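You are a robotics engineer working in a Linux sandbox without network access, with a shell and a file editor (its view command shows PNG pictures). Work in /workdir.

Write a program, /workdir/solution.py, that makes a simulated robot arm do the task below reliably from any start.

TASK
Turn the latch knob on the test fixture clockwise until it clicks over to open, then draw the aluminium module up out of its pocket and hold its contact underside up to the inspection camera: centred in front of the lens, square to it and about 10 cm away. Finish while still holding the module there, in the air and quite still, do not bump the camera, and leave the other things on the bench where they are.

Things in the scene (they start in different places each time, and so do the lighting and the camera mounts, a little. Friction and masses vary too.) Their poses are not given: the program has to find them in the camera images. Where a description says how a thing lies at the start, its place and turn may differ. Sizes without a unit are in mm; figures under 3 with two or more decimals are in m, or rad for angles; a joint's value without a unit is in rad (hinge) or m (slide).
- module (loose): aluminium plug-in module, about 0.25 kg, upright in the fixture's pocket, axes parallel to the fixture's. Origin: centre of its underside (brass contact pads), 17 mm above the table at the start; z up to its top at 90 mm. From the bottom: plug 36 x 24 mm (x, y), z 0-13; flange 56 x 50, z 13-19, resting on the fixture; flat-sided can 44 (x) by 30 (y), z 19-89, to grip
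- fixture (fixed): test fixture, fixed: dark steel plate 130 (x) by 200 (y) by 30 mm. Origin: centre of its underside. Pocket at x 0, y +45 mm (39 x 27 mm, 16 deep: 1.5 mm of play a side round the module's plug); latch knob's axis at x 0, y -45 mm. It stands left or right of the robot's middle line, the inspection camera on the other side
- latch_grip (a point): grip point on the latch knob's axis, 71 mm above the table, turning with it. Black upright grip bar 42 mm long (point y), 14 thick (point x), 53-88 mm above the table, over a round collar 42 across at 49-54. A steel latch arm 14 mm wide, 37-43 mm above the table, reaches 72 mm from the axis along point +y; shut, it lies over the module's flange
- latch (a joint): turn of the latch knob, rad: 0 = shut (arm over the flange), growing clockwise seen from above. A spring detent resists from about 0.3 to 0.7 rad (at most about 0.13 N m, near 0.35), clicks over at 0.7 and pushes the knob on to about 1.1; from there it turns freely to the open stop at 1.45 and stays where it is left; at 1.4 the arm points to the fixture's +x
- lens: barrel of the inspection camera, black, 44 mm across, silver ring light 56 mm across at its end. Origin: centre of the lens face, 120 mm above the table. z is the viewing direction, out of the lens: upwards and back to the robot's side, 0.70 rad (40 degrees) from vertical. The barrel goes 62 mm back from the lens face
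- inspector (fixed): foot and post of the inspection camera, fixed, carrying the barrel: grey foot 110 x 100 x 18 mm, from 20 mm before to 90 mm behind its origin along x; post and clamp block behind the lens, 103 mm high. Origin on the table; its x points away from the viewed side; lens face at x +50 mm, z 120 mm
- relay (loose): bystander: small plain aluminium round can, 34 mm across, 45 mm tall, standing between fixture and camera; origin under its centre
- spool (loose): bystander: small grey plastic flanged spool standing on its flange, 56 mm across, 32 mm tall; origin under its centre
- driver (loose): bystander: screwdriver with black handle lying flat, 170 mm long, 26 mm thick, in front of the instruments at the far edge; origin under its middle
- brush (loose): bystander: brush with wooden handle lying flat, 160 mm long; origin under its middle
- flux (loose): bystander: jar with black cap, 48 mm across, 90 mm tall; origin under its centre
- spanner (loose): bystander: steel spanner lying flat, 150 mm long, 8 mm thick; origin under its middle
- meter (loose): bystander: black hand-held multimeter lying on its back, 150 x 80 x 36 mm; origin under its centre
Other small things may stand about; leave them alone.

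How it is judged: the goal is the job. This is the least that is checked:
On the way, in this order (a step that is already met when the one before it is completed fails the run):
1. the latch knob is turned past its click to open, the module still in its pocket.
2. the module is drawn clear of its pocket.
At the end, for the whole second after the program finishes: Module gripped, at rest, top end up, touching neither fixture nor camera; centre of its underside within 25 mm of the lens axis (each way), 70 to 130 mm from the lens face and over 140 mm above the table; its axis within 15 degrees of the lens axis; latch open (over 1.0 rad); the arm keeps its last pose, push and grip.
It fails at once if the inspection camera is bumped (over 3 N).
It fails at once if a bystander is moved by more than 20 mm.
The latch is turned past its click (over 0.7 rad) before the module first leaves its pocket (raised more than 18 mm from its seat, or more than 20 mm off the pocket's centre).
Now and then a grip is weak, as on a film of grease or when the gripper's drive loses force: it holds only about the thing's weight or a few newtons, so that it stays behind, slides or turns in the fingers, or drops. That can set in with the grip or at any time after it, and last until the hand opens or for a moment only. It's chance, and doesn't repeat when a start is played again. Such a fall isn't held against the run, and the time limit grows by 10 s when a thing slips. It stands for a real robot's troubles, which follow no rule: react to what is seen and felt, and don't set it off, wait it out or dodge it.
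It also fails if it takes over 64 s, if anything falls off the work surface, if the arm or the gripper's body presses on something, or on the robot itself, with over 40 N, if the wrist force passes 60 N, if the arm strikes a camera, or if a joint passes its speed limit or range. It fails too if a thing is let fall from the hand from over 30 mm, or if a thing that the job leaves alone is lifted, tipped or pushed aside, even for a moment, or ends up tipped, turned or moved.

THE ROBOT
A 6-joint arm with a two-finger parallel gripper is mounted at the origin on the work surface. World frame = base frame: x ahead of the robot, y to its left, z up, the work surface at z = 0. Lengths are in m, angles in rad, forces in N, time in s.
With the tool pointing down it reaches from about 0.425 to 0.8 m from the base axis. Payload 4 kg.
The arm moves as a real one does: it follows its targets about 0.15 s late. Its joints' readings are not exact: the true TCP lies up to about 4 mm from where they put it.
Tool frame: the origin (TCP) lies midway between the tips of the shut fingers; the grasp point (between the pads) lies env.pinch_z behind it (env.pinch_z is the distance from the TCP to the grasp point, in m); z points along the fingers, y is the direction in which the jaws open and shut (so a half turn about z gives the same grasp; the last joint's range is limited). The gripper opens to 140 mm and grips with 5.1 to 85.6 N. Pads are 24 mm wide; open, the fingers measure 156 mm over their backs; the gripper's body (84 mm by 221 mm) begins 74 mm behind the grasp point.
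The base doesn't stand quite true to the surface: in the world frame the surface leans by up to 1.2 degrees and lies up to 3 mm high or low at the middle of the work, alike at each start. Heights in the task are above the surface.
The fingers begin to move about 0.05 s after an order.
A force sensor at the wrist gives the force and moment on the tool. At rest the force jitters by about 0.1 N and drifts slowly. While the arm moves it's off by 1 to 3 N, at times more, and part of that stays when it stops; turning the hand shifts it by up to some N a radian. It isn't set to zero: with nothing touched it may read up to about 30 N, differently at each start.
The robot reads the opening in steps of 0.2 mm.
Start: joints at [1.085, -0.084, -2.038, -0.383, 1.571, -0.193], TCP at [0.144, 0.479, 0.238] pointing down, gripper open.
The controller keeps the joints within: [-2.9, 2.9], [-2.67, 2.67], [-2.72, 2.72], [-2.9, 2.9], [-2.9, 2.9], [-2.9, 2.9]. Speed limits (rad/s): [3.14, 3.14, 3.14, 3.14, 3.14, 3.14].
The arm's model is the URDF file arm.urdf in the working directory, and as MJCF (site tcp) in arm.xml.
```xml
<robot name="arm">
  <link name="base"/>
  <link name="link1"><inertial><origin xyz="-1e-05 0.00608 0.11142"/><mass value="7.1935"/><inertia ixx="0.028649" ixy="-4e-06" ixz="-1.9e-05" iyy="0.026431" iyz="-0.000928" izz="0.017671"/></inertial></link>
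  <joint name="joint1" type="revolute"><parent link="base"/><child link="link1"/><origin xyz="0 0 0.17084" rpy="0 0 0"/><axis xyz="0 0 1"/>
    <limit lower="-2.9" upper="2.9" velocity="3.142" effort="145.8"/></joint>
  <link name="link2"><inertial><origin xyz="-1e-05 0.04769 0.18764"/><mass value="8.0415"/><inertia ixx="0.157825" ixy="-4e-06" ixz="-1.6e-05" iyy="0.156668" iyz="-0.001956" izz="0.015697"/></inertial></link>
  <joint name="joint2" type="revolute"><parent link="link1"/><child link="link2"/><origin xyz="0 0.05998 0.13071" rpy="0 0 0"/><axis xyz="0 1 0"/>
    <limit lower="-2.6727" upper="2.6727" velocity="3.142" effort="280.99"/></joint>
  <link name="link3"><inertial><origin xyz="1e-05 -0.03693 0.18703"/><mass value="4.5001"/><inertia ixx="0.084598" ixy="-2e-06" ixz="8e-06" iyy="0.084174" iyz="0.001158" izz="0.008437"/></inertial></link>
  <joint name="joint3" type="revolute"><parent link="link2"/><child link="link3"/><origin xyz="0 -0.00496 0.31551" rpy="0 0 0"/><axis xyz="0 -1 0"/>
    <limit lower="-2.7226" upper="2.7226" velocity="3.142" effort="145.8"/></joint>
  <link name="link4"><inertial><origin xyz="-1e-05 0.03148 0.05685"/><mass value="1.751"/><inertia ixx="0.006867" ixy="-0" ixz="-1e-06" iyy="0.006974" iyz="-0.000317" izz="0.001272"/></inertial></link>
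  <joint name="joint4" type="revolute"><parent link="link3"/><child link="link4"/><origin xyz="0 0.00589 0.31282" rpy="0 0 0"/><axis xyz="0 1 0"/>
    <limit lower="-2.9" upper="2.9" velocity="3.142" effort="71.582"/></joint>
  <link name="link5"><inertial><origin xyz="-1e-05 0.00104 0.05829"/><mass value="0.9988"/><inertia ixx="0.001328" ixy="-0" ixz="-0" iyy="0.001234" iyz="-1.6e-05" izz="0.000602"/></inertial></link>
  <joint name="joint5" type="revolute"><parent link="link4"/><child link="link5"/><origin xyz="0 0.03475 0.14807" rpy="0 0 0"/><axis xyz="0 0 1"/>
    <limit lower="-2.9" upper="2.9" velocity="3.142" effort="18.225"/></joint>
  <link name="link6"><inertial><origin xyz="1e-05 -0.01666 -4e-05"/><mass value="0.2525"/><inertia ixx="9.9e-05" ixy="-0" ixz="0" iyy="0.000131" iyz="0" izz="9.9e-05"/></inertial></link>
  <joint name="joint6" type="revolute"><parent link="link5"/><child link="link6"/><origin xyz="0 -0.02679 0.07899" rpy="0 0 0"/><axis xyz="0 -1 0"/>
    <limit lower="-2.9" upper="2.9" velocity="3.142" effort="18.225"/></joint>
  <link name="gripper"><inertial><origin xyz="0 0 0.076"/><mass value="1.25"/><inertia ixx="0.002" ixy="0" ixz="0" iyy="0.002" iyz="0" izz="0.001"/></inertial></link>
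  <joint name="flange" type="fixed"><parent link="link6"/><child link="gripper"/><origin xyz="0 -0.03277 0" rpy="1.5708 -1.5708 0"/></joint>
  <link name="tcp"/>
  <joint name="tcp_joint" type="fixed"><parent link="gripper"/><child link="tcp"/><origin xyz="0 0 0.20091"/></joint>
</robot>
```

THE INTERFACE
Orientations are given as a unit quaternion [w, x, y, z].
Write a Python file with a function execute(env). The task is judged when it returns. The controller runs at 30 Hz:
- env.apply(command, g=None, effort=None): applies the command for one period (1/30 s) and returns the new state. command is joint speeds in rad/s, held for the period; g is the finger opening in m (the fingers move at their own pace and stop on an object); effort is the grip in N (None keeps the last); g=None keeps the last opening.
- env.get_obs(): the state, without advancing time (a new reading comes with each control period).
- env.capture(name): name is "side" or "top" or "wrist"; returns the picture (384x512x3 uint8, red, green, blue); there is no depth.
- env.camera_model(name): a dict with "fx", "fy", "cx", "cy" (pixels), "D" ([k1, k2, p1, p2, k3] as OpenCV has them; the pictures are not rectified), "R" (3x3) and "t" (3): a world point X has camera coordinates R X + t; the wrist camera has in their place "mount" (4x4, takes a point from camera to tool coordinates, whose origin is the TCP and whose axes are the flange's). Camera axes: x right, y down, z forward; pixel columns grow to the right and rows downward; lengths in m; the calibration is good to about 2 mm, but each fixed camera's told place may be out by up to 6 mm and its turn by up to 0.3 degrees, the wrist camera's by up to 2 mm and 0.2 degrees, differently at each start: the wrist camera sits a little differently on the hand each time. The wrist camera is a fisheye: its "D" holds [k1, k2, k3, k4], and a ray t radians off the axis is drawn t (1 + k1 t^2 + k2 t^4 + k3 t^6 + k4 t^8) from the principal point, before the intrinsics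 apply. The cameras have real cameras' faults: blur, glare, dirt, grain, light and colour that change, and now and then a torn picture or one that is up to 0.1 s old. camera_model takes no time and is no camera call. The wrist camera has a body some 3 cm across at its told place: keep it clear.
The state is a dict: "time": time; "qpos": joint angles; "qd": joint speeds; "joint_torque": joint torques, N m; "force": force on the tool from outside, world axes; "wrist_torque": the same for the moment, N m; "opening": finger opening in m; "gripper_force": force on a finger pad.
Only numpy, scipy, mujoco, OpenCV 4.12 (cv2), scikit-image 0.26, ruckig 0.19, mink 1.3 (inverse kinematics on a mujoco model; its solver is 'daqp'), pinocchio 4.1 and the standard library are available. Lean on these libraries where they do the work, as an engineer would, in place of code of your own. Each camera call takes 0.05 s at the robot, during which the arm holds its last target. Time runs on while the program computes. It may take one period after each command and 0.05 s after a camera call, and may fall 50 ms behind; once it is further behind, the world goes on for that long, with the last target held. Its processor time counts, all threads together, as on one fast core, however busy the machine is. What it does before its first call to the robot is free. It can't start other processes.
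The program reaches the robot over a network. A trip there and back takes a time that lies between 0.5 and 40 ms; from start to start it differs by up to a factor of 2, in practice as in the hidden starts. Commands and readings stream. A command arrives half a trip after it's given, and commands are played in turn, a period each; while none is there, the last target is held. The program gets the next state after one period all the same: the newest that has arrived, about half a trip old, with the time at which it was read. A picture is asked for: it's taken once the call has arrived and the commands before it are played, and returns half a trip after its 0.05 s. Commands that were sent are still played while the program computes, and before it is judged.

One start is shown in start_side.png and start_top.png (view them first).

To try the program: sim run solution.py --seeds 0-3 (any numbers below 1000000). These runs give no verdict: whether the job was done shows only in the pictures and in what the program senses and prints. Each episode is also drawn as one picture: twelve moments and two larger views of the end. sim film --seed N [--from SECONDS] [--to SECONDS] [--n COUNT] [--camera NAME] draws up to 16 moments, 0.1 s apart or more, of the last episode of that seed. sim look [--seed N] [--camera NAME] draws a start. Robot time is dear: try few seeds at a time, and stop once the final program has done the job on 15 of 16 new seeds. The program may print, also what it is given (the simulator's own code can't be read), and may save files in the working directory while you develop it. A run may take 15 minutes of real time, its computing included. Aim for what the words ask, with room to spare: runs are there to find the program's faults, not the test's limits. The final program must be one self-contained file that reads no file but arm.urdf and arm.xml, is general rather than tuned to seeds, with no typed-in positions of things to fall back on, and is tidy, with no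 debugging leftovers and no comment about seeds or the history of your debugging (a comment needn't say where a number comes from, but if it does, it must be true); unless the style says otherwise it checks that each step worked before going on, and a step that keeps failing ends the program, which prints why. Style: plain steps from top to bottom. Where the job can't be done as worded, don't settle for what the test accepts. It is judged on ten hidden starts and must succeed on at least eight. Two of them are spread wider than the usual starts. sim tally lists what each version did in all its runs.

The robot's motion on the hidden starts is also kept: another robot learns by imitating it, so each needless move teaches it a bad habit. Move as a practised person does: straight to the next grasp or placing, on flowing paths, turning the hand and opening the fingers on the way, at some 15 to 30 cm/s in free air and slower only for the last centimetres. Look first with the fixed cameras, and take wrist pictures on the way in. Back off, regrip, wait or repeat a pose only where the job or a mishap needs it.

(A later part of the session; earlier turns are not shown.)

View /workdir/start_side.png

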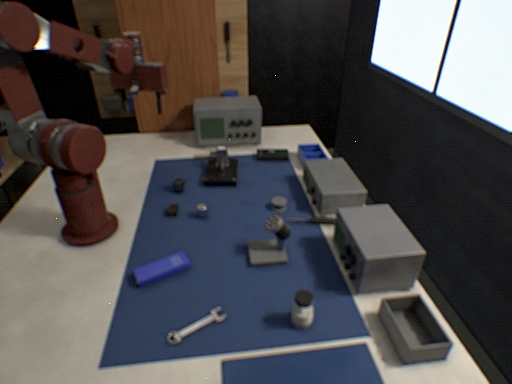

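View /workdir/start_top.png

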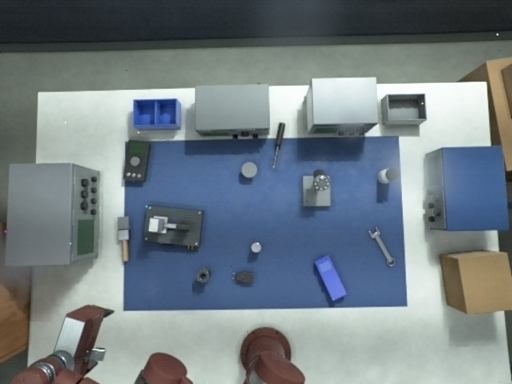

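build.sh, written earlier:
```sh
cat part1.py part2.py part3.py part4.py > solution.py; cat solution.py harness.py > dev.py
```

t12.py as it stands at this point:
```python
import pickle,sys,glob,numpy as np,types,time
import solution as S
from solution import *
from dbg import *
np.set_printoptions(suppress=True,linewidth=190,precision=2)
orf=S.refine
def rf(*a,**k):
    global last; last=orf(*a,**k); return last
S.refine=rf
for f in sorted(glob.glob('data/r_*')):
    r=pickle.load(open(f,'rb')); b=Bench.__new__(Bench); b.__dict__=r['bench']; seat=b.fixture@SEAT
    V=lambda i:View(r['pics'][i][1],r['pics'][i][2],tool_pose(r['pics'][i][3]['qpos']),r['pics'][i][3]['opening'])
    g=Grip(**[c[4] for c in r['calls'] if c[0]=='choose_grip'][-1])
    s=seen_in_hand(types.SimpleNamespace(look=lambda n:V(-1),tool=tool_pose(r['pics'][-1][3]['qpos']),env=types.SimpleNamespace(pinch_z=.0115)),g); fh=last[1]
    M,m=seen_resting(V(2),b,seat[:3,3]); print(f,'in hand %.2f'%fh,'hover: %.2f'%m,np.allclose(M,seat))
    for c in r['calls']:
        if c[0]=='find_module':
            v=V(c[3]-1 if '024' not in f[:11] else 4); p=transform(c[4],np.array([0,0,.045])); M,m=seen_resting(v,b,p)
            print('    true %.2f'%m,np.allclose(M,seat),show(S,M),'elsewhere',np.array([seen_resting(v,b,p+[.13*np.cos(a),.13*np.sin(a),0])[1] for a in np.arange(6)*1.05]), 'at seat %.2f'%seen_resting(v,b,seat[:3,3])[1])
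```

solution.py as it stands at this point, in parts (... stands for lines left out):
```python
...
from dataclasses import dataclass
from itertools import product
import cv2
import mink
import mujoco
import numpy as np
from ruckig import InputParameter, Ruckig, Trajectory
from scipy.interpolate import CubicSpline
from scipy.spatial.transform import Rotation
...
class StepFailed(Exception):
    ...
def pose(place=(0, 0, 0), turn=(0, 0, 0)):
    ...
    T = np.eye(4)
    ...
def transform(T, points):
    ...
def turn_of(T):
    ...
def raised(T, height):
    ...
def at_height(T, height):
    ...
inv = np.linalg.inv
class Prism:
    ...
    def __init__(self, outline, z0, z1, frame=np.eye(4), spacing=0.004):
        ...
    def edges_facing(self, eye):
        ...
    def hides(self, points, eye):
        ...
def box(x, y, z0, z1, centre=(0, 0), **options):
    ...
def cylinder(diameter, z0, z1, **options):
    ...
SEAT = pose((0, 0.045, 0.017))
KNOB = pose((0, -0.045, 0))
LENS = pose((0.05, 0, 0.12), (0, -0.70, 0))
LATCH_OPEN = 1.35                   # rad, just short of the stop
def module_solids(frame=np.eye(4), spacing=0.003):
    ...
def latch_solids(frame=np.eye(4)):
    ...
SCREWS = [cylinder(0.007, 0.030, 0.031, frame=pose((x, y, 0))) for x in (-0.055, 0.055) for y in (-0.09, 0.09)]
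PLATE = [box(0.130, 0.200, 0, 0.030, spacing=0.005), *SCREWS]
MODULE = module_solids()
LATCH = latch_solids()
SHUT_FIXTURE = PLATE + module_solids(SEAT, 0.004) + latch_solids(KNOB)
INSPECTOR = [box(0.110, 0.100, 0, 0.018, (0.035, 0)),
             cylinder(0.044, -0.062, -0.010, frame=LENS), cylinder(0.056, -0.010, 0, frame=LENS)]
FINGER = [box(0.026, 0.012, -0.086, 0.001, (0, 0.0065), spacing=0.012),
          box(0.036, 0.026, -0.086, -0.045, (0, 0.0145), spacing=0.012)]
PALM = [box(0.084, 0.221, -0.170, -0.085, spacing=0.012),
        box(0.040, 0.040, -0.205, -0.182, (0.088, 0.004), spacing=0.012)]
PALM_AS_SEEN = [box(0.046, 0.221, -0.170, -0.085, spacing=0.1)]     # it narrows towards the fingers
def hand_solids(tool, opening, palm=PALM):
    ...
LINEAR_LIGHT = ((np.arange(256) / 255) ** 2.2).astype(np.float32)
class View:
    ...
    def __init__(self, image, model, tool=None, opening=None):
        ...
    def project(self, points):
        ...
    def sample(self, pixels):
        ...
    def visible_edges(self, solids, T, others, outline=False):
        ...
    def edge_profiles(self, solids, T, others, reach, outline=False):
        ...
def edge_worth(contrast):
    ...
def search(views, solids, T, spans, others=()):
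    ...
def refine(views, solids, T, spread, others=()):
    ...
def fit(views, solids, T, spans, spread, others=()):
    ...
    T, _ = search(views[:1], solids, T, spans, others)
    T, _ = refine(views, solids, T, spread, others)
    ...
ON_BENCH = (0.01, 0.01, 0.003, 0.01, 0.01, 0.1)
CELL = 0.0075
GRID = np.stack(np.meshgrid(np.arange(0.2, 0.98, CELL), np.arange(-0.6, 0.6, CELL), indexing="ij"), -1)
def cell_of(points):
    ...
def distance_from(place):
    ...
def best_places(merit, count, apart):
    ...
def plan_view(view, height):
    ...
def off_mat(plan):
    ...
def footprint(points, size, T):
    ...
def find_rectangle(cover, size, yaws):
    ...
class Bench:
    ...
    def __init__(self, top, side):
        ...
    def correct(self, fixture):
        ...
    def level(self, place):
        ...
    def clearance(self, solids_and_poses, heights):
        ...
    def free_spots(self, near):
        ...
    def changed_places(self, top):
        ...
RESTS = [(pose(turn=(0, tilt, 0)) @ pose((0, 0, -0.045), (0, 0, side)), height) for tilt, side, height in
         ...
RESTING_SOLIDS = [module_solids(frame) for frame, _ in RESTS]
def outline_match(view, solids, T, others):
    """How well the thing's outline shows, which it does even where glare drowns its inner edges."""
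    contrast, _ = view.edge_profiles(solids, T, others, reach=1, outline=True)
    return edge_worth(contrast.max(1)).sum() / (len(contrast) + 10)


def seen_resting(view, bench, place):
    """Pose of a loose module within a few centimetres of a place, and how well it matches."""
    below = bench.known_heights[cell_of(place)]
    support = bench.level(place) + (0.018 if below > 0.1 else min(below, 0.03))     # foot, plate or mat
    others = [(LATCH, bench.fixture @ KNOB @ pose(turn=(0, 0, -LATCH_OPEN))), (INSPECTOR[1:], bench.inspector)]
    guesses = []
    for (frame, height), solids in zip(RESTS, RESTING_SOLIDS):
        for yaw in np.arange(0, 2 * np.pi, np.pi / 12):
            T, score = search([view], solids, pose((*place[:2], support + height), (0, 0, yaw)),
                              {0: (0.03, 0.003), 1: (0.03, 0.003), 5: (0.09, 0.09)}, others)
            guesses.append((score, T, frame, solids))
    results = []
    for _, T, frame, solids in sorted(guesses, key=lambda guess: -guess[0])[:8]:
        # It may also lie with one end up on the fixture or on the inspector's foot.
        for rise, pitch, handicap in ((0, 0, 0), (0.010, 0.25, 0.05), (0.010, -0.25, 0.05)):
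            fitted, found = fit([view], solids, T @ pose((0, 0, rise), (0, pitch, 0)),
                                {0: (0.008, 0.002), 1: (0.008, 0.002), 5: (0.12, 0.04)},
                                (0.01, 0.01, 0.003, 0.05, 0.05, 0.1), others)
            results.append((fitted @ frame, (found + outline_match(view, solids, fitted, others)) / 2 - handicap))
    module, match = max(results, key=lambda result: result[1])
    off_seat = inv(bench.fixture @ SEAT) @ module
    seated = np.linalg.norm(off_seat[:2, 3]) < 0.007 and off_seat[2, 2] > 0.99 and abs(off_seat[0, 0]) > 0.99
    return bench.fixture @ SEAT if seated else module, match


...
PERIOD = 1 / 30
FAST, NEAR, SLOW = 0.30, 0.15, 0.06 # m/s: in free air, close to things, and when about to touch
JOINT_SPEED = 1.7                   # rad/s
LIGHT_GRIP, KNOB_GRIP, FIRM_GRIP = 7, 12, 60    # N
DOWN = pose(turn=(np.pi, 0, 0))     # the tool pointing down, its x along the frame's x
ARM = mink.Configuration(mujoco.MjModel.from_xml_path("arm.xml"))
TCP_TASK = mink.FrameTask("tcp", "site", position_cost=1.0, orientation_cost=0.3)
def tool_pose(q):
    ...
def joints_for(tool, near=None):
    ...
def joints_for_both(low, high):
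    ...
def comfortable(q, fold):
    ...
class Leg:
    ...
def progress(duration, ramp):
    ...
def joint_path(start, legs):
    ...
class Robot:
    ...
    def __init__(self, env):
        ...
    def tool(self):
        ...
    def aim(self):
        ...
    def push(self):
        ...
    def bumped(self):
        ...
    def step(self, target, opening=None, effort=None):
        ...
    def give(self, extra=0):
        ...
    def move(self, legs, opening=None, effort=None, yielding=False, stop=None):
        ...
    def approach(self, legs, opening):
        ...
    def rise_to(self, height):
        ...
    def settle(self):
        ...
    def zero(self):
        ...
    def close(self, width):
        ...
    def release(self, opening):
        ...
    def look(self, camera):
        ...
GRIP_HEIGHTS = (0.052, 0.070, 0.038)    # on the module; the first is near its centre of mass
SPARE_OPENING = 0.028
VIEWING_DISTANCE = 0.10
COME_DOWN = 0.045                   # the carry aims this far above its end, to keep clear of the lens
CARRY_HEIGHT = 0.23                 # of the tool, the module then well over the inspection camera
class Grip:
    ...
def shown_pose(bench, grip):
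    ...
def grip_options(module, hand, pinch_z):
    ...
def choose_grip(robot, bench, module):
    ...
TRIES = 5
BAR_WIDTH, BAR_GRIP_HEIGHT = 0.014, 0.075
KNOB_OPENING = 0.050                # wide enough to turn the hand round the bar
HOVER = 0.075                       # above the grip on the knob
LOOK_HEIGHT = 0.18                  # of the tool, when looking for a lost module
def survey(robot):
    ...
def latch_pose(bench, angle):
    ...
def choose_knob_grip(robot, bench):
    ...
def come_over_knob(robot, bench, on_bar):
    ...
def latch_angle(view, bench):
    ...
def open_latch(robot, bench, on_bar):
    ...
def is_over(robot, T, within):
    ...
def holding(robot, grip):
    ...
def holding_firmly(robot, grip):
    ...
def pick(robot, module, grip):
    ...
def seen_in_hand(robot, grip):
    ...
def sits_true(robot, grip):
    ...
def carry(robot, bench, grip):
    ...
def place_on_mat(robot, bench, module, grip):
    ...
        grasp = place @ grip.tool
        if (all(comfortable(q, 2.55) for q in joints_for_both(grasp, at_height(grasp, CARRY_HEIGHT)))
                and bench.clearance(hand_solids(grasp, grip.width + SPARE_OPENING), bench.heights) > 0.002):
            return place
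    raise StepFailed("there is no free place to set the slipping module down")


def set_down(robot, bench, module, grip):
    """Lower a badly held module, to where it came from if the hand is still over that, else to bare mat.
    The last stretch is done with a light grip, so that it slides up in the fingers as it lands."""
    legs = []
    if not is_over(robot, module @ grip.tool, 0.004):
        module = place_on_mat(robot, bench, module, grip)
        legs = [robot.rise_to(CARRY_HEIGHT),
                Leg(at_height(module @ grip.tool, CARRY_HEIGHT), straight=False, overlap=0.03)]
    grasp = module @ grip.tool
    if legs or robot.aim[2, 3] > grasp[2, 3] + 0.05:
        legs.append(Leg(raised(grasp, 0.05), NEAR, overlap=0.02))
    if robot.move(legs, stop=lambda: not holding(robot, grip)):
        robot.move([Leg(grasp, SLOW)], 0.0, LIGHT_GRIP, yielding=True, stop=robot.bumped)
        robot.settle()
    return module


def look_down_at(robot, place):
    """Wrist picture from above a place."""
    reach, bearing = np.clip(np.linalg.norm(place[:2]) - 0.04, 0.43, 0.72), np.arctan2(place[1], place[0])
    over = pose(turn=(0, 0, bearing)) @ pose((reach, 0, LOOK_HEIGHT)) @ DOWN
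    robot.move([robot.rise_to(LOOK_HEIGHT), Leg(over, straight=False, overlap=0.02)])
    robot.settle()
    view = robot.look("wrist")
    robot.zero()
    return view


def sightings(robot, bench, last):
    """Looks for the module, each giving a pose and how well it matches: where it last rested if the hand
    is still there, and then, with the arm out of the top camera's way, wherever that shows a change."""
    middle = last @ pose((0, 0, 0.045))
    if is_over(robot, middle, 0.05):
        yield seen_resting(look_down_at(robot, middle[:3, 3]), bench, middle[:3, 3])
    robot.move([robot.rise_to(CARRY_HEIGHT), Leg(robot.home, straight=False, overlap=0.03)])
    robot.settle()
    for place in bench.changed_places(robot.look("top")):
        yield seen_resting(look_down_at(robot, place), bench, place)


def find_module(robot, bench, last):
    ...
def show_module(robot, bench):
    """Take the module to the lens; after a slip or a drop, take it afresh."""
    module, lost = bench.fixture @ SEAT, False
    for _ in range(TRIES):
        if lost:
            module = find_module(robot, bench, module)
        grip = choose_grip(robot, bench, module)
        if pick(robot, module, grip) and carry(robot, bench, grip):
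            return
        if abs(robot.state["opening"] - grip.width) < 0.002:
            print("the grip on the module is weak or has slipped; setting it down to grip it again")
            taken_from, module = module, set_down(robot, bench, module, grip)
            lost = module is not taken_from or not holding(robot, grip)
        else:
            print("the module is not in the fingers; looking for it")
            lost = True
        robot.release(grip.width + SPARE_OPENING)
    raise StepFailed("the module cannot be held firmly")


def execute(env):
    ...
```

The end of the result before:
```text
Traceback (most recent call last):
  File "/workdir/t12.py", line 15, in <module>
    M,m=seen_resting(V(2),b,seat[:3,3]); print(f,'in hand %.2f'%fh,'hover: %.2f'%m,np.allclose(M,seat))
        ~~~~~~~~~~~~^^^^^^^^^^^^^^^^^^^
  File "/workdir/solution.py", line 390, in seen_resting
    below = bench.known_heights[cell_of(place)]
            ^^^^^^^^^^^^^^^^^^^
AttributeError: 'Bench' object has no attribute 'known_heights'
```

```bash
cd /workdir; sed -i "s/; seat=b.fixture@SEAT$/; seat=b.fixture@SEAT; b.__dict__.setdefault('known_heights',b.heights)/" t12.py; python t12.py
```

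```text
data/r_004_6069.pkl in hand 0.84 hover: 0.71 True
data/r_005_6068.pkl in hand 0.73 hover: 0.70 True
data/r_006_8169.pkl in hand 0.78 hover: 0.70 True
data/r_007_8170.pkl in hand 0.65 hover: 0.69 True
data/r_008_8167.pkl in hand 0.83 hover: 0.64 True
data/r_009_8171.pkl in hand 0.85 hover: 0.69 True
data/r_010_9685.pkl in hand 0.82 hover: 0.69 True
data/r_011_9940.pkl in hand 0.79 hover: 0.74 True
data/r_012_9907.pkl in hand 0.82 hover: 0.64 True
data/r_013_10044.pkl in hand 0.82 hover: 0.74 True
data/r_014_16187.pkl in hand 0.88 hover: 0.69 True
    true 0.77 True [484.9 309.7  24.3   0.1  -0.7 -12.8] elsewhere [0.28 0.4  0.31 0.25 0.46 0.36] at seat 0.76
data/r_015_17216.pkl in hand 0.14 hover: 0.67 True
    true 0.89 False [ 628.6 -160.9   29.8   91.1  -38.8  -35.8] elsewhere [0.35 0.41 0.1  0.37 0.7  0.47] at seat 0.40
data/r_016_18236.pkl in hand 0.80 hover: 0.66 True
    true 0.76 False [ 430.  -328.3    0.2   -0.3   -0.7   18.8] elsewhere [0.34 0.2  0.53 0.26 0.32 0.24] at seat 0.72
data/r_017_19589.pkl in hand 0.89 hover: 0.70 True
    true 0.78 False [447.2 -76.4   2.6   0.1  -0.7  -3.9] elsewhere [0.33 0.36 0.47 0.09 0.34 0.46] at seat 0.31
data/r_018_20723.pkl in hand 0.72 hover: 0.75 True
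data/r_019_21875.pkl in hand 0.72 hover: 0.70 True
    true 0.86 False [ 623.8 -156.5   30.6   92.4  -36.8  -34.7] elsewhere [0.32 0.4  0.16 0.38 0.68 0.46] at seat 0.34
data/r_020_22756.pkl in hand 0.50 hover: 0.67 True
    true 0.90 False [ 527.2  291.    33.1 -122.2   23.1  116.6] elsewhere [0.4  0.33 0.42 0.18 0.27 0.48] at seat 0.41
data/r_021_23724.pkl in hand 0.88 hover: 0.74 True
    true 0.82 True [ 531.2 -185.9   17.3    0.2   -0.6    6.5] elsewhere [0.24 0.26 0.36 0.24 0.33 0.4 ] at seat 0.82
    true 0.84 True [ 531.2 -185.9   17.3    0.2   -0.6    6.5] elsewhere [0.26 0.29 0.37 0.27 0.33 0.43] at seat 0.82
data/r_022_25011.pkl in hand 0.71 hover: 0.68 True
    true 0.91 False [ 482.3  313.1   31.4 -127.3   14.7  120.2] elsewhere [0.45 0.61 0.36 0.1  0.57 0.48] at seat 0.39
data/r_023_26108.pkl in hand 0.69 hover: 0.74 True
    true 0.91 False [234.3 387.8  28.8  73.1  76.7  65.1] elsewhere [0.47 0.29 0.29 0.28 0.28 0.22] at seat 0.00
data/r_024_27182.pkl in hand 0.81 hover: 0.69 True
    true 0.56 True [494.8 195.4  21.2  -0.2  -0.5  13.3] elsewhere [0.15 0.25 0.23 0.21 0.47 0.45] at seat 0.66
data/r_025_28421.pkl in hand 0.64 hover: 0.64 True
```

```bash
cd /workdir; python - <<'E'
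def sub(f,a,b):
    s=open(f).read(); assert a in s,a; open(f,'w').write(s.replace(a,b))
sub('part2.py','''    return edge_worth(contrast.max(1)).sum() / (len(contrast) + 10)''','''    whole, _ = view.visible_edges(solids, T, (), outline=True)
    return edge_worth(contrast.max(1)).sum() / (len(whole) + 10)''')
sub('part2.py','return bench.fixture @ SEAT if seated else module, match','return (bench.fixture @ SEAT, match + 0.1) if seated else (module, match)')
f='part4.py'
sub(f,'''    for place in bench.changed_places(robot.look("top")):
''','''    for place in [*bench.changed_places(robot.look("top")), (bench.fixture @ SEAT)[:2, 3]]:
''')
sub(f,'wherever that shows a change."""','wherever that shows a change,\n    and last in its pocket."""')
sub(f,'''        if pick(robot, module, grip) and carry(robot, bench, grip):
            return
''','''        if pick(robot, module, grip):
            module = robot.aim @ inv(grip.tool)
            if carry(robot, bench, grip):
                return
''')
sub(f,'''            taken_from, module = module, set_down(robot, bench, module, grip)
            lost = module is not taken_from or not holding(robot, grip)
''','''            put_back = is_over(robot, module @ grip.tool, 0.003)
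            place = module if put_back else place_on_mat(robot, bench, module, grip)
            landed = set_down(robot, place, grip)
            module, lost = place if landed else module, not (landed and put_back)
''')
s=open(f).read()
a=s.index('def set_down');b=s.index('def look_down_at')
s=s[:a]+'''def set_down(robot, place, grip):
    """Lower a badly held module to a place. The last stretch is done with a light grip, so that it
    slides up in the fingers as it lands. Returns whether it stayed in the hand all the way."""
    grasp, legs = place @ grip.tool, []
    if not is_over(robot, grasp, 0.003):
        legs = [robot.rise_to(CARRY_HEIGHT), Leg(at_height(grasp, CARRY_HEIGHT), straight=False, overlap=0.03)]
    if legs or robot.aim[2, 3] > grasp[2, 3] + 0.05:
        legs.append(Leg(raised(grasp, 0.05), NEAR, overlap=0.02))
    if robot.move(legs, stop=lambda: not holding(robot, grip)):
        robot.move([Leg(grasp, SLOW)], 0.0, LIGHT_GRIP, yielding=True, stop=robot.bumped)
        robot.settle()
    return holding(robot, grip)


'''+s[b:]
open(f,'w').write(s)
E
sh build.sh; cat solution.py; awk 'length>120{print FNR": "length}' solution.py; python -m pyflakes solution.py
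```

```text
"""Open the fixture's latch, draw the module out and hold it up to the inspection camera."""
from dataclasses import dataclass
from itertools import product

import cv2
import mink
import mujoco
import numpy as np
from ruckig import InputParameter, Ruckig, Trajectory
from scipy.interpolate import CubicSpline
from scipy.spatial.transform import Rotation

cv2.setNumThreads(1)


class StepFailed(Exception):
    """A step of the job could not be done; the message says why."""


# ---------------------------------------------------------------- geometry

def pose(place=(0, 0, 0), turn=(0, 0, 0)):
    """4x4 transform from a position and a rotation vector."""
    T = np.eye(4)
    T[:3, :3] = cv2.Rodrigues(np.array(turn, float))[0]
    T[:3, 3] = place
    return T


def transform(T, points):
    return points @ T[:3, :3].T + T[:3, 3]


def turn_of(T):
    return Rotation.from_matrix(T[:3, :3]).as_rotvec()


def raised(T, height):
    return pose((0, 0, height)) @ T


def at_height(T, height):
    return raised(T, height - T[2, 3])


inv = np.linalg.inv


class Prism:
    """A convex solid: its face planes, and points spread along its edges."""

    def __init__(self, outline, z0, z1, frame=np.eye(4), spacing=0.004):
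        n = len(outline)
        low, high = (np.c_[outline, np.full(n, z)] for z in (z0, z1))
        sides = np.cross(np.roll(low, -1, 0) - low, [0, 0, 1])
        normals = np.vstack([sides / np.linalg.norm(sides, axis=1)[:, None], [0, 0, -1], [0, 0, 1]])
        self.normals = normals @ frame[:3, :3].T
        self.offsets = np.sum(self.normals * transform(frame, np.vstack([low, low[0], high[0]])), 1)
        rows = []
        for i in range(n):
            j = (i + 1) % n
            for a, b, face, sharp in ((low[i], low[j], n, 1), (high[i], high[j], n + 1, 1),
                                      (low[j], high[j], j, n == 4)):
                length = np.linalg.norm(b - a)
                count = max(1, round(length / spacing))
                rows += [[*(a + (b - a) * (k + 0.5) / count), *(b - a) / length, i, face, sharp]
                         for k in range(count)]
        rows = np.array(rows)
        self.points, self.tangents = transform(frame, rows[:, :3]), rows[:, 3:6] @ frame[:3, :3].T
        self.faces, self.sharp = rows[:, 6:8].astype(int), rows[:, 8] > 0

    def edges_facing(self, eye):
        """Points and tangents of the outline and of the sharp edges that face the eye."""
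        front = (self.normals @ eye > self.offsets)[self.faces].sum(1)
        shown = (front == 1) | ((front == 2) & self.sharp)
        return self.points[shown], self.tangents[shown]

    def hides(self, points, eye):
        """Which of the points lie in or behind this solid."""
        rate = self.normals @ (eye - points).T + 1e-12
        crossing = (self.offsets[:, None] - self.normals @ points.T) / rate
        enter = np.where(rate < 0, crossing, 0).max(0)
        leave = np.where(rate > 0, crossing, 1).min(0)
        return leave - np.maximum(enter, 0) > 1e-4


def box(x, y, z0, z1, centre=(0, 0), **options):
    corners = np.array([[1, 1], [-1, 1], [-1, -1], [1, -1]]) * [x / 2, y / 2]
    return Prism(corners + centre, z0, z1, **options)


def cylinder(diameter, z0, z1, **options):
    angles = np.arange(16) * np.pi / 8
    return Prism(np.c_[np.cos(angles), np.sin(angles)] * diameter / 2, z0, z1, **options)


# The things, each in its own frame, and where they sit on one another.
SEAT = pose((0, 0.045, 0.017))
KNOB = pose((0, -0.045, 0))
LENS = pose((0.05, 0, 0.12), (0, -0.70, 0))
LATCH_OPEN = 1.35                   # rad, just short of the stop


def module_solids(frame=np.eye(4), spacing=0.003):
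    """Plug, flange and can, with the label on its top and the two seams round it."""
    body = ((0.036, 0.024, 0, 0.013), (0.056, 0.050, 0.013, 0.019), (0.044, 0.030, 0.019, 0.089))
    marks = ((0.030, 0.018, 0.089, 0.090), (0.0442, 0.0302, 0.029, 0.031), (0.0442, 0.0302, 0.077, 0.079))
    return ([box(*size, frame=frame, spacing=spacing) for size in body]
            + [box(*size, frame=frame, spacing=1.5 * spacing) for size in marks])


def latch_solids(frame=np.eye(4)):
    return [box(0.014, 0.072, 0.037, 0.043, (0, 0.036), frame=frame),
            cylinder(0.042, 0.049, 0.054, frame=frame), box(0.014, 0.042, 0.053, 0.088, frame=frame)]


SCREWS = [cylinder(0.007, 0.030, 0.031, frame=pose((x, y, 0))) for x in (-0.055, 0.055) for y in (-0.09, 0.09)]
PLATE = [box(0.130, 0.200, 0, 0.030, spacing=0.005), *SCREWS]
MODULE = module_solids()
LATCH = latch_solids()
SHUT_FIXTURE = PLATE + module_solids(SEAT, 0.004) + latch_solids(KNOB)
INSPECTOR = [box(0.110, 0.100, 0, 0.018, (0.035, 0)),
             cylinder(0.044, -0.062, -0.010, frame=LENS), cylinder(0.056, -0.010, 0, frame=LENS)]
FINGER = [box(0.026, 0.012, -0.086, 0.001, (0, 0.0065), spacing=0.012),
          box(0.036, 0.026, -0.086, -0.045, (0, 0.0145), spacing=0.012)]
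PALM = [box(0.084, 0.221, -0.170, -0.085, spacing=0.012),
        box(0.040, 0.040, -0.205, -0.182, (0.088, 0.004), spacing=0.012)]
PALM_AS_SEEN = [box(0.046, 0.221, -0.170, -0.085, spacing=0.1)]     # it narrows towards the fingers


def hand_solids(tool, opening, palm=PALM):
    """The palm and both fingers, as (solids, pose) pairs."""
    return [(palm, tool)] + [(FINGER, tool @ pose(turn=(0, 0, turn)) @ pose((0, opening / 2, 0)))
                             for turn in (0, np.pi)]


# ---------------------------------------------------------------- vision

LINEAR_LIGHT = ((np.arange(256) / 255) ** 2.2).astype(np.float32)


class View:
    """A picture with its camera. The wrist camera needs the tool's pose and the hand's opening."""

    def __init__(self, image, model, tool=None, opening=None):
        self.model = model
        self.image = cv2.GaussianBlur(cv2.LUT(image, LINEAR_LIGHT), (0, 0), 0.7)
        if "mount" in model:
            self.to_camera = inv(tool @ model["mount"])
        else:
            self.to_camera = np.vstack([np.c_[model["R"], model["t"]], [0, 0, 0, 1]])
        self.eye = inv(self.to_camera)[:3, 3]
        self.hand = [] if tool is None else hand_solids(tool, opening, PALM_AS_SEEN)

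    def project(self, points):
        model, D = self.model, self.model["D"]
        x, y, z = np.moveaxis(transform(self.to_camera, points), -1, 0)
        if "mount" in model:
            r = np.hypot(x, y) + 1e-9
            angle = np.arctan2(r, z)
            scale = angle * np.polyval([*D[::-1], 1], angle ** 2) / r
            u, v = x * scale, y * scale
        else:
            x, y = x / z, y / z
            r2 = x * x + y * y
            scale = np.polyval([D[4], D[1], D[0], 1], r2)
            u = x * scale + 2 * D[2] * x * y + D[3] * (r2 + 2 * x * x)
            v = y * scale + 2 * D[3] * x * y + D[2] * (r2 + 2 * y * y)
        return np.stack([u * model["fx"] + model["cx"], v * model["fy"] + model["cy"]], -1)

    def sample(self, pixels):
        return cv2.remap(self.image, pixels.astype(np.float32), None, cv2.INTER_LINEAR,
                         borderMode=cv2.BORDER_REPLICATE)

    def visible_edges(self, solids, T, others, outline=False):
        """Points and tangents, in the thing's frame, of the edges that this view shows, or of its outline only."""
        eye = transform(inv(T), self.eye)
        points, tangents = map(np.vstack, zip(*(solid.edges_facing(eye) for solid in solids)))
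        if outline:
            aside = np.cross(points - eye, tangents)
            aside *= 0.001 / np.linalg.norm(aside, axis=1)[:, None]
            left, right = (np.any([solid.hides(2 * (points + step) - eye, eye) for solid in solids], 0)
                           for step in (aside, -aside))
            points, tangents = points[left != right], tangents[left != right]
        for blockers, frame in [(solids, T), *others, *self.hand]:
            local, eye = transform(inv(frame) @ T, points), transform(inv(frame), self.eye)
            seen = ~np.any([solid.hides(local, eye) for solid in blockers], 0)
            points, tangents = points[seen], tangents[seen]
        return points, tangents

    def edge_profiles(self, solids, T, others, reach, outline=False):
        """Edge contrast across each visible model edge, at half-pixel steps out to `reach` pixels,
        and how many pixels the edge moves per unit of each of the thing's six freedoms."""
        points, tangents = self.visible_edges(solids, T, others, outline)
        if len(points) == 0:
            return np.zeros((0, 4 * reach + 1)), np.zeros((0, 6))
        moves = [0 * points, tangents, *(0 * points + axis for axis in np.eye(3)),
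                 *(np.cross(axis, points) for axis in np.eye(3))]
        pixels = self.project(transform(T, points + 1e-4 * np.array(moves)))
        centre, rates = pixels[0], (pixels[1:] - pixels[0]) / 1e-4
        along = rates[0] / (np.linalg.norm(rates[0], axis=1)[:, None] + 1e-9)
        across = along[:, ::-1] * [1, -1]
        lines = centre[:, None] + across[:, None] * (np.arange(-2 * reach - 1, 2 * reach + 2) / 2)[:, None]
        colour = sum(self.sample(lines + shift * along[:, None]) for shift in (-1.2, 0, 1.2)) / 3
        step = colour[:, 2:] - colour[:, :-2]
        brightness = cv2.blur(colour, (13, 1))[:, 1:-1] @ np.ones(3, np.float32) / 3
        contrast = np.sqrt(np.einsum("ijk,ijk->ij", step, step)) / (brightness + 0.01)
        return contrast, np.sum(rates[1:] * across, -1).T


def edge_worth(contrast):
    return contrast ** 2 / (contrast ** 2 + 0.16 ** 2)


def search(views, solids, T, spans, others=()):
    """Best match to the pictures' edges on a grid of small moves of the thing.
    `spans` maps a freedom (0-2 shifts, 3-5 turns) to (range, step). Returns pose and score."""
    axes = [np.arange(-round(span / step), round(span / step) + 1) * step
            for span, step in (spans.get(k, (0, 1)) for k in range(6))]
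    moves = np.stack(np.meshgrid(*axes), -1).reshape(-1, 6)
    total, count = np.zeros(len(moves)), 0
    for view in views:
        distance = np.linalg.norm(view.eye - T[:3, 3]) - 0.08
        reach = int(np.linalg.norm(moves[-1] * [1, 1, 1, 0.08, 0.08, 0.08]) * view.model["fx"] / distance) + 2
        contrast, rates = view.edge_profiles(solids, T, others, reach)
        columns = (2 * moves @ rates.T + 2 * reach + 0.5).astype(np.int32).clip(0, 4 * reach)
        total += edge_worth(contrast).take(columns + np.arange(len(rates)) * (4 * reach + 1)).sum(1)
        count += len(rates)
    best = moves[total.argmax()]
    return T @ pose(best[:3], best[3:]), total.max() / (count + 10)


def refine(views, solids, T, spread, others=()):
    """Robust least-squares fit to the nearest picture edges; `spread` is the prior's width in each
    freedom. Returns the pose and the share of the model's visible edges that were found."""
    reach = 3
    contrast, rates = map(np.vstack, zip(*(view.edge_profiles(solids, T, others, reach) for view in views)))
    left, middle, right = contrast[:, :-2], contrast[:, 1:-1], contrast[:, 2:]
    worth = edge_worth(middle) * (middle > left) * (middle >= right)
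    peaks = np.arange(1 - 2 * reach, 2 * reach) / 2 + (left - right) / np.minimum(left - 2 * middle + right, -1e-6) / 4
    move, rows = np.zeros(6), np.arange(len(rates))
    for width in (1.5, 1.2, 1.0, 0.8, 0.7, 0.7):
        weights = worth * np.exp(-0.5 * ((peaks - (rates @ move)[:, None]) / width) ** 2)
        nearest = weights.argmax(1)
        weight, offset = weights[rows, nearest], peaks[rows, nearest]
        move = np.linalg.solve(rates.T * weight @ rates + np.diag(4 / np.square(spread)), rates.T @ (weight * offset))
    return T @ pose(move[:3], move[3:]), np.sum(weight > 0.3) / (len(weight) + 10)


def fit(views, solids, T, spans, spread, others=()):
    """Search in the first view, then refine in all of them."""
    T, _ = search(views[:1], solids, T, spans, others)
    T, _ = refine(views, solids, T, spread, others)
    return refine(views, solids, T, spread, others)


ON_BENCH = (0.01, 0.01, 0.003, 0.01, 0.01, 0.1)
CELL = 0.0075
GRID = np.stack(np.meshgrid(np.arange(0.2, 0.98, CELL), np.arange(-0.6, 0.6, CELL), indexing="ij"), -1)


def cell_of(points):
    return tuple(np.round((points[..., :2] - GRID[0, 0]) / CELL).astype(int).clip(0, np.array(GRID.shape[:2]) - 1).T)


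def distance_from(place):
    return np.linalg.norm(GRID - place[:2], axis=-1)


def best_places(merit, count, apart):
    """The grid's best places, best first, no two of them close together."""
    for _ in range(count):
        if merit.max() > -np.inf:
            place = GRID[np.unravel_index(merit.argmax(), merit.shape)]
            merit = np.where(distance_from(place) < apart, -np.inf, merit)
            yield place


def plan_view(view, height):
    """The picture redrawn on the bench's grid at a given height, as log colour."""
    return np.log(view.sample(view.project(np.dstack([GRID, np.full(GRID.shape[:2], height)]))) + 0.005)


def off_mat(plan):
    """0 where the bench's blue mat shows, 1 where something grey covers it."""
    blue = plan[..., 2] - plan[..., 0]
    grey, mat = np.percentile(blue, (15, 80))
    return np.clip((mat - blue) / (mat - grey), 0, 1)


def footprint(points, size, T):
    """How far each grid point is covered (0 to 1) by a rectangle centred on the pose T."""
    local = (points - T[:2, 3]) @ T[:2, :2]
    cover = np.clip((np.divide(size, 2) - abs(local)) / CELL + 0.5, 0, 1)
    return cover[..., 0] * cover[..., 1]


def find_rectangle(cover, size, yaws):
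    """Pose of the covered rectangle of this size that has the most bare mat round it."""
    half = int(np.hypot(*size) / 2 / CELL) + 3
    patch = GRID[:2 * half + 1, :2 * half + 1] - GRID[half, half]
    scores = []
    for yaw in yaws:
        core, body, outer = (footprint(patch, np.add(size, grow), pose(turn=(0, 0, yaw))) for grow in (-0.03, 0, 0.03))
        inside, band, rim = (part / part.sum() for part in (body, body - core, outer - body))
        scores.append(cv2.filter2D(cover, -1, (inside + band) / 2 - rim, borderType=cv2.BORDER_REPLICATE))
    k, i, j = np.unravel_index(np.argmax(scores), np.shape(scores))
    return pose((*GRID[i, j], 0), (0, 0, yaws[k]))


class Bench:
    """Where the fixture and the inspector stand, and how high everything on the bench reaches."""

    def __init__(self, top, side):
        self.plan = plan_view(top, 0.025)
        cover = off_mat(self.plan)
        spans = {0: (0.010, 0.002), 1: (0.010, 0.002), 5: (0.09, 0.03)}

        plate = find_rectangle(cover, (0.13, 0.20), np.arange(-np.pi / 2, np.pi / 2, 0.13))
        either_way = (plate, plate @ pose(turn=(0, 0, np.pi)))
        plate = max(either_way, key=lambda T: self.plan[footprint(GRID, (0.05, 0.05), T @ SEAT) > 0.5].mean())
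        self.fixture, fixture_found = fit([top, side], SHUT_FIXTURE, plate, spans, ON_BENCH)

        other_side = GRID[..., 1] * plate[1, 3] < 0
        foot = find_rectangle(np.where(other_side, cover, 0.5), (0.11, 0.10), np.arange(-0.78, 0.8, 0.13))
< truncated lines 326-595 >
...ening - width) < 0.004

    def release(self, opening):
        """Start opening the fingers, and wait until they have let go."""
        clear = min(self.state["opening"] + 0.008, opening - 0.002)
        for _ in range(20):
            self.step(self.target, opening)
            if self.state["opening"] > clear:
                break

    def look(self, camera):
        image = self.env.capture(camera)
        self.state = self.env.get_obs()
        hand = (self.tool, self.state["opening"]) if camera == "wrist" else ()
        return View(image, self.env.camera_model(camera), *hand)


# ---------------------------------------------------------------- choosing the grip

GRIP_HEIGHTS = (0.052, 0.070, 0.038)    # on the module; the first is near its centre of mass
SPARE_OPENING = 0.028
VIEWING_DISTANCE = 0.10
COME_DOWN = 0.045                   # the carry aims this far above its end, to keep clear of the lens
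CARRY_HEIGHT = 0.23                 # of the tool, the module then well over the inspection camera


@dataclass
class Grip:
    """A way to hold the module and show it to the lens."""
    tool: np.ndarray                # the tool's pose in the module's frame
    width: float
    spin: float                     # the module's turn about the lens axis when shown


def shown_pose(bench, grip):
    """Tool pose that holds the module's underside square in front of the lens."""
    return bench.inspector @ LENS @ pose((0, 0, VIEWING_DISTANCE), (0, 0, grip.spin)) @ grip.tool


def grip_options(module, hand, pinch_z):
    """Grips from above on a module that stands or lies, as (cost, pick key, show key, grip)."""
    lying = module[2, 2] < 0.7
    for side, lean in product(range(4), np.arange(-12, 13) * 0.16):
        facing = pose(turn=(0, 0, side * np.pi / 2))
        tool = facing @ pose(turn=(0, lean, 0)) @ DOWN @ pose((0, 0, pinch_z))
        grasp = module @ tool
        if grasp[2, 2] > -0.7 or abs(grasp[2, 1]) > 0.5:
            continue
        effort = (np.arccos(-0.9999 * grasp[2, 2]) + 0.3 * abs(lean) + (0.5 if lean < 0 else 0)
                  + 0.3 * np.linalg.norm(turn_of(inv(hand) @ grasp)))
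        off_bench = 0.007 * (module @ facing)[2, 0] * facing[:3, 0]     # a lying module is held above its axis
        for height, swing in product(GRIP_HEIGHTS if lying else GRIP_HEIGHTS[:2], (0, -0.5, 0.5)):
            spin = swing - side * np.pi / 2 + (np.pi if lean < 0 else 0)
            yield (effort + 0.8 * abs(swing) + (height != GRIP_HEIGHTS[0]), (side, lean, height), (lean, height, swing),
                   Grip(pose(off_bench + [0, 0, height]) @ tool, (0.030, 0.044)[side % 2], spin))


def choose_grip(robot, bench, module):
    """The plainest grip that clears the bench and reaches both the module and the lens.
    A lens close to the base is only reached if the hand leans as it takes the module."""
    options = sorted(grip_options(module, robot.aim, robot.env.pinch_z), key=lambda option: option[0])
    picks, shows = {}, {}
    for fold, heights, margin in ((2.48, bench.wary_heights, 0.008), (2.60, bench.wary_heights, 0.004),
                                  (2.64, bench.heights, 0.002)):
        for _, pick, show, grip in options:
            if show not in shows:
                shown = shown_pose(bench, grip)
                shows[show] = joints_for_both(shown, raised(shown, COME_DOWN))
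            if not all(comfortable(q, fold) for q in shows[show]):
                continue
            grasp = module @ grip.tool
            if pick not in picks:
                picks[pick] = joints_for_both(grasp, at_height(grasp, CARRY_HEIGHT))
            if (all(comfortable(q, fold) for q in picks[pick])
                    and bench.clearance(hand_solids(grasp, grip.width + SPARE_OPENING), heights) > margin):
                return grip
    raise StepFailed("no grip on the module both clears the bench and reaches the inspection camera")


# ---------------------------------------------------------------- the job

TRIES = 5
BAR_WIDTH, BAR_GRIP_HEIGHT = 0.014, 0.075
KNOB_OPENING = 0.050                # wide enough to turn the hand round the bar
HOVER = 0.075                       # above the grip on the knob
LOOK_HEIGHT = 0.18                  # of the tool, when looking for a lost module


def survey(robot):
    """Find the fixture and the inspector with the fixed cameras."""
    for _ in range(TRIES):
        bench = Bench(robot.look("top"), robot.look("side"))
        if bench.found > 0.4:
            return bench
    raise StepFailed("the fixed cameras do not show the fixture and the inspection camera")


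def latch_pose(bench, angle):
    return bench.fixture @ KNOB @ pose(turn=(0, 0, -angle))


def choose_knob_grip(robot, bench):
    """The tool's pose in the latch's frame: wrist camera over the latch arm, if the last joint's range allows."""
    for way_round in (np.pi / 2, -np.pi / 2):
        on_bar = pose((0, 0, BAR_GRIP_HEIGHT - robot.env.pinch_z), (0, 0, way_round)) @ DOWN
        q = joints_for(latch_pose(bench, 0) @ on_bar)
        if q is not None and -2.75 < q[5] < 2.75 - LATCH_OPEN:
            return on_bar
    raise StepFailed("the knob is out of reach")


def come_over_knob(robot, bench, on_bar):
    """Swing over the knob and fix the fixture's pose with the wrist camera."""
    hover = raised(latch_pose(bench, 0) @ on_bar, HOVER)
    robot.move([Leg(raised(hover, 0.04), straight=False), Leg(hover, NEAR, overlap=0.09)], KNOB_OPENING)
    robot.settle()
    spans = {0: (0.016, 0.002), 1: (0.016, 0.002), 2: (0.006, 0.006)}
    for _ in range(TRIES):
        fixture, found = fit([robot.look("wrist")], SHUT_FIXTURE, bench.fixture, spans, ON_BENCH)
        if found > 0.4:
            robot.zero()
            return bench.correct(fixture)
    raise StepFailed("the wrist camera does not show the fixture where it should be")


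def latch_angle(view, bench):
    """The latch's turn, read from where its steel arm shows."""
    angles = np.arange(0, 1.5, 0.12)
    others = [(MODULE, bench.fixture @ SEAT)]
    scores = [search([view], LATCH[:1], latch_pose(bench, angle), {0: (0.003, 0.001), 5: (0.06, 0.03)}, others)[1]
              for angle in angles]
    return angles[np.argmax(scores)]


def open_latch(robot, bench, on_bar):
    """Grip the knob's bar and turn it clockwise past the click."""
    angle = 0.0
    for _ in range(TRIES):
        if not robot.approach([Leg(latch_pose(bench, angle) @ on_bar, NEAR)], KNOB_OPENING):
            raise StepFailed("the fingers struck something on the way to the knob")
        turned = False
        if robot.close(BAR_WIDTH):
            robot.move([Leg(robot.aim @ pose(turn=(0, 0, LATCH_OPEN - angle)))], 0.0, KNOB_GRIP, yielding=True)
            for _ in range(4):
                robot.step(robot.target + robot.give())
            turned = abs(robot.state["opening"] - BAR_WIDTH) < 0.0015       # the bar still lies flat on both pads
        robot.release(KNOB_OPENING)
        if turned:
            return
        robot.settle()
        angle = latch_angle(robot.look("wrist"), bench)
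        if angle > 1.15:
            return
        print(f"the latch is only at {angle:.2f} rad; gripping it again")
    raise StepFailed("the latch does not turn open")


def is_over(robot, T, within):
    return np.linalg.norm(robot.aim[:2, 3] - T[:2, 3]) < within


def holding(robot, grip):
    return robot.state["opening"] > grip.width - 0.005


def holding_firmly(robot, grip):
    return holding(robot, grip) and robot.state["gripper_force"] > FIRM_GRIP / 2


def pick(robot, module, grip):
    """Come down round the module and squeeze it. Returns whether the grip is sound."""
    grasp = module @ grip.tool
    legs = [Leg(grasp, NEAR, overlap=0.012)]
    turn = np.linalg.norm(turn_of(inv(robot.aim) @ grasp))
    if not is_over(robot, grasp, 0.008) or turn > 0.1:
        up = robot.rise_to(grasp[2, 3] + 0.07 + 0.012 * turn)       # a turning hand dips one finger
        legs = [up, Leg(at_height(grasp, up.goal[2, 3]), straight=False, overlap=0.025), *legs]
    if robot.approach(legs, grip.width + SPARE_OPENING) and robot.close(grip.width):
        for _ in range(8):
            robot.step(robot.target + robot.give(), 0.0, FIRM_GRIP)
            if holding_firmly(robot, grip):
                return True
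    return False


def seen_in_hand(robot, grip):
    """How the module has slid and turned between the pads since it was gripped, in its own frame;
    None if it is not seen there."""
    view = robot.look("wrist")
    pinch = grip.tool @ pose((0, 0, -robot.env.pinch_z))
    solids = module_solids(inv(pinch))
    expected = robot.tool @ inv(grip.tool) @ pinch
    spans = {0: (0.005, 0.001), 1: (0.002, 0.001), 2: (0.004, 0.002)}
    guesses = []
    for slide, turn in product((0.002, 0.012, 0.022, 0.032, 0.042), np.arange(-7, 8) * 0.1):
        guess = expected @ pose(turn=(0, turn, 0)) @ inv(pinch) @ pose((0, 0, -slide)) @ pinch
        guess, score = search([view], solids, guess, spans)
        guesses.append((score + (0.03 if turn == 0 and slide < 0.01 else 0), guess))
    _, guess = max(guesses, key=lambda scored: scored[0])
    fitted, found = refine([view], solids, guess, (0.003, 0.002, 0.003, 0.003, 0.03, 0.003))
    return pinch @ inv(expected) @ fitted @ inv(pinch) if found > 0.35 else None


def sits_true(robot, grip):
    """Whether the module is firmly held and still where it was gripped; a doubtful picture is taken again."""
    for _ in range(3):
        if not holding_firmly(robot, grip):
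            break
        slip = seen_in_hand(robot, grip)
        robot.step(robot.target)
        if slip is not None and np.linalg.norm(slip[:3, 3]) < 0.015 and np.linalg.norm(turn_of(slip)) < 0.14:
            return holding_firmly(robot, grip)
    return False


def carry(robot, bench, grip):
    """Draw the module straight up and bring it to the lens. If the grip falters, stop, and go on only
    if it is firm again and the module has not shifted. Returns whether the module is held there."""
    shown = shown_pose(bench, grip)
    for _ in range(TRIES):
        legs = [robot.rise_to(CARRY_HEIGHT), Leg(raised(shown, COME_DOWN), straight=False, overlap=0.07),
                Leg(shown, NEAR, overlap=0.06)]
        arrived = robot.move(legs, stop=lambda: not holding_firmly(robot, grip))
        robot.settle()
        if not sits_true(robot, grip):
            return False
        if arrived:
            return True
    return False


def place_on_mat(robot, bench, module, grip):
    """A free place within reach for the module, standing or lying as it did when it was taken."""
    for spot in bench.free_spots(robot.aim[:3, 3]):
        place = module.copy()
        place[:3, 3] = spot if module[2, 2] > 0.7 else spot + [0, 0, 0.025] - 0.045 * module[:3, 2]
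        grasp = place @ grip.tool
        if (all(comfortable(q, 2.55) for q in joints_for_both(grasp, at_height(grasp, CARRY_HEIGHT)))
                and bench.clearance(hand_solids(grasp, grip.width + SPARE_OPENING), bench.heights) > 0.002):
            return place
    raise StepFailed("there is no free place to set the slipping module down")


def set_down(robot, place, grip):
    """Lower a badly held module to a place. The last stretch is done with a light grip, so that it
    slides up in the fingers as it lands. Returns whether it stayed in the hand all the way."""
    grasp, legs = place @ grip.tool, []
    if not is_over(robot, grasp, 0.003):
        legs = [robot.rise_to(CARRY_HEIGHT), Leg(at_height(grasp, CARRY_HEIGHT), straight=False, overlap=0.03)]
    if legs or robot.aim[2, 3] > grasp[2, 3] + 0.05:
        legs.append(Leg(raised(grasp, 0.05), NEAR, overlap=0.02))
    if robot.move(legs, stop=lambda: not holding(robot, grip)):
        robot.move([Leg(grasp, SLOW)], 0.0, LIGHT_GRIP, yielding=True, stop=robot.bumped)
        robot.settle()
    return holding(robot, grip)


def look_down_at(robot, place):
    """Wrist picture from above a place."""
    reach, bearing = np.clip(np.linalg.norm(place[:2]) - 0.04, 0.43, 0.72), np.arctan2(place[1], place[0])
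    over = pose(turn=(0, 0, bearing)) @ pose((reach, 0, LOOK_HEIGHT)) @ DOWN
    robot.move([robot.rise_to(LOOK_HEIGHT), Leg(over, straight=False, overlap=0.02)])
    robot.settle()
    view = robot.look("wrist")
    robot.zero()
    return view


def sightings(robot, bench, last):
    """Looks for the module, each giving a pose and how well it matches: where it last rested if the hand
    is still there, and then, with the arm out of the top camera's way, wherever that shows a change,
    and last in its pocket."""
    middle = last @ pose((0, 0, 0.045))
    if is_over(robot, middle, 0.05):
        yield seen_resting(look_down_at(robot, middle[:3, 3]), bench, middle[:3, 3])
    robot.move([robot.rise_to(CARRY_HEIGHT), Leg(robot.home, straight=False, overlap=0.03)])
    robot.settle()
    for place in [*bench.changed_places(robot.look("top")), (bench.fixture @ SEAT)[:2, 3]]:
        yield seen_resting(look_down_at(robot, place), bench, place)


def find_module(robot, bench, last):
    """The first clear sighting of the module, or else the best fair one."""
    module, best = None, 0.45
    for sighting, found in sightings(robot, bench, last):
        if found > best:
            module, best = sighting, found
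        if found > 0.62:
            break
    if module is None:
        raise StepFailed("the module was lost and cannot be found")
    return module


def show_module(robot, bench):
    """Take the module to the lens; after a slip or a drop, take it afresh."""
    module, lost = bench.fixture @ SEAT, False
    for _ in range(TRIES):
        if lost:
            module = find_module(robot, bench, module)
        grip = choose_grip(robot, bench, module)
        if pick(robot, module, grip):
            module = robot.aim @ inv(grip.tool)
            if carry(robot, bench, grip):
                return
        if abs(robot.state["opening"] - grip.width) < 0.002:
            print("the grip on the module is weak or has slipped; setting it down to grip it again")
            put_back = is_over(robot, module @ grip.tool, 0.003)
            place = module if put_back else place_on_mat(robot, bench, module, grip)
            landed = set_down(robot, place, grip)
            module, lost = place if landed else module, not (landed and put_back)
        else:
            print("the module is not in the fingers; looking for it")
            lost = True
        robot.release(grip.width + SPARE_OPENING)
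    raise StepFailed("the module cannot be held firmly")


def execute(env):
    robot = Robot(env)
    try:
        bench = survey(robot)
        on_bar = choose_knob_grip(robot, bench)
        come_over_knob(robot, bench, on_bar)
        open_latch(robot, bench, on_bar)
        show_module(robot, bench)
        print("Done: the latch is open and the module is held up to the lens.")
    except StepFailed as failure:
        print("Stopped:", failure)
```

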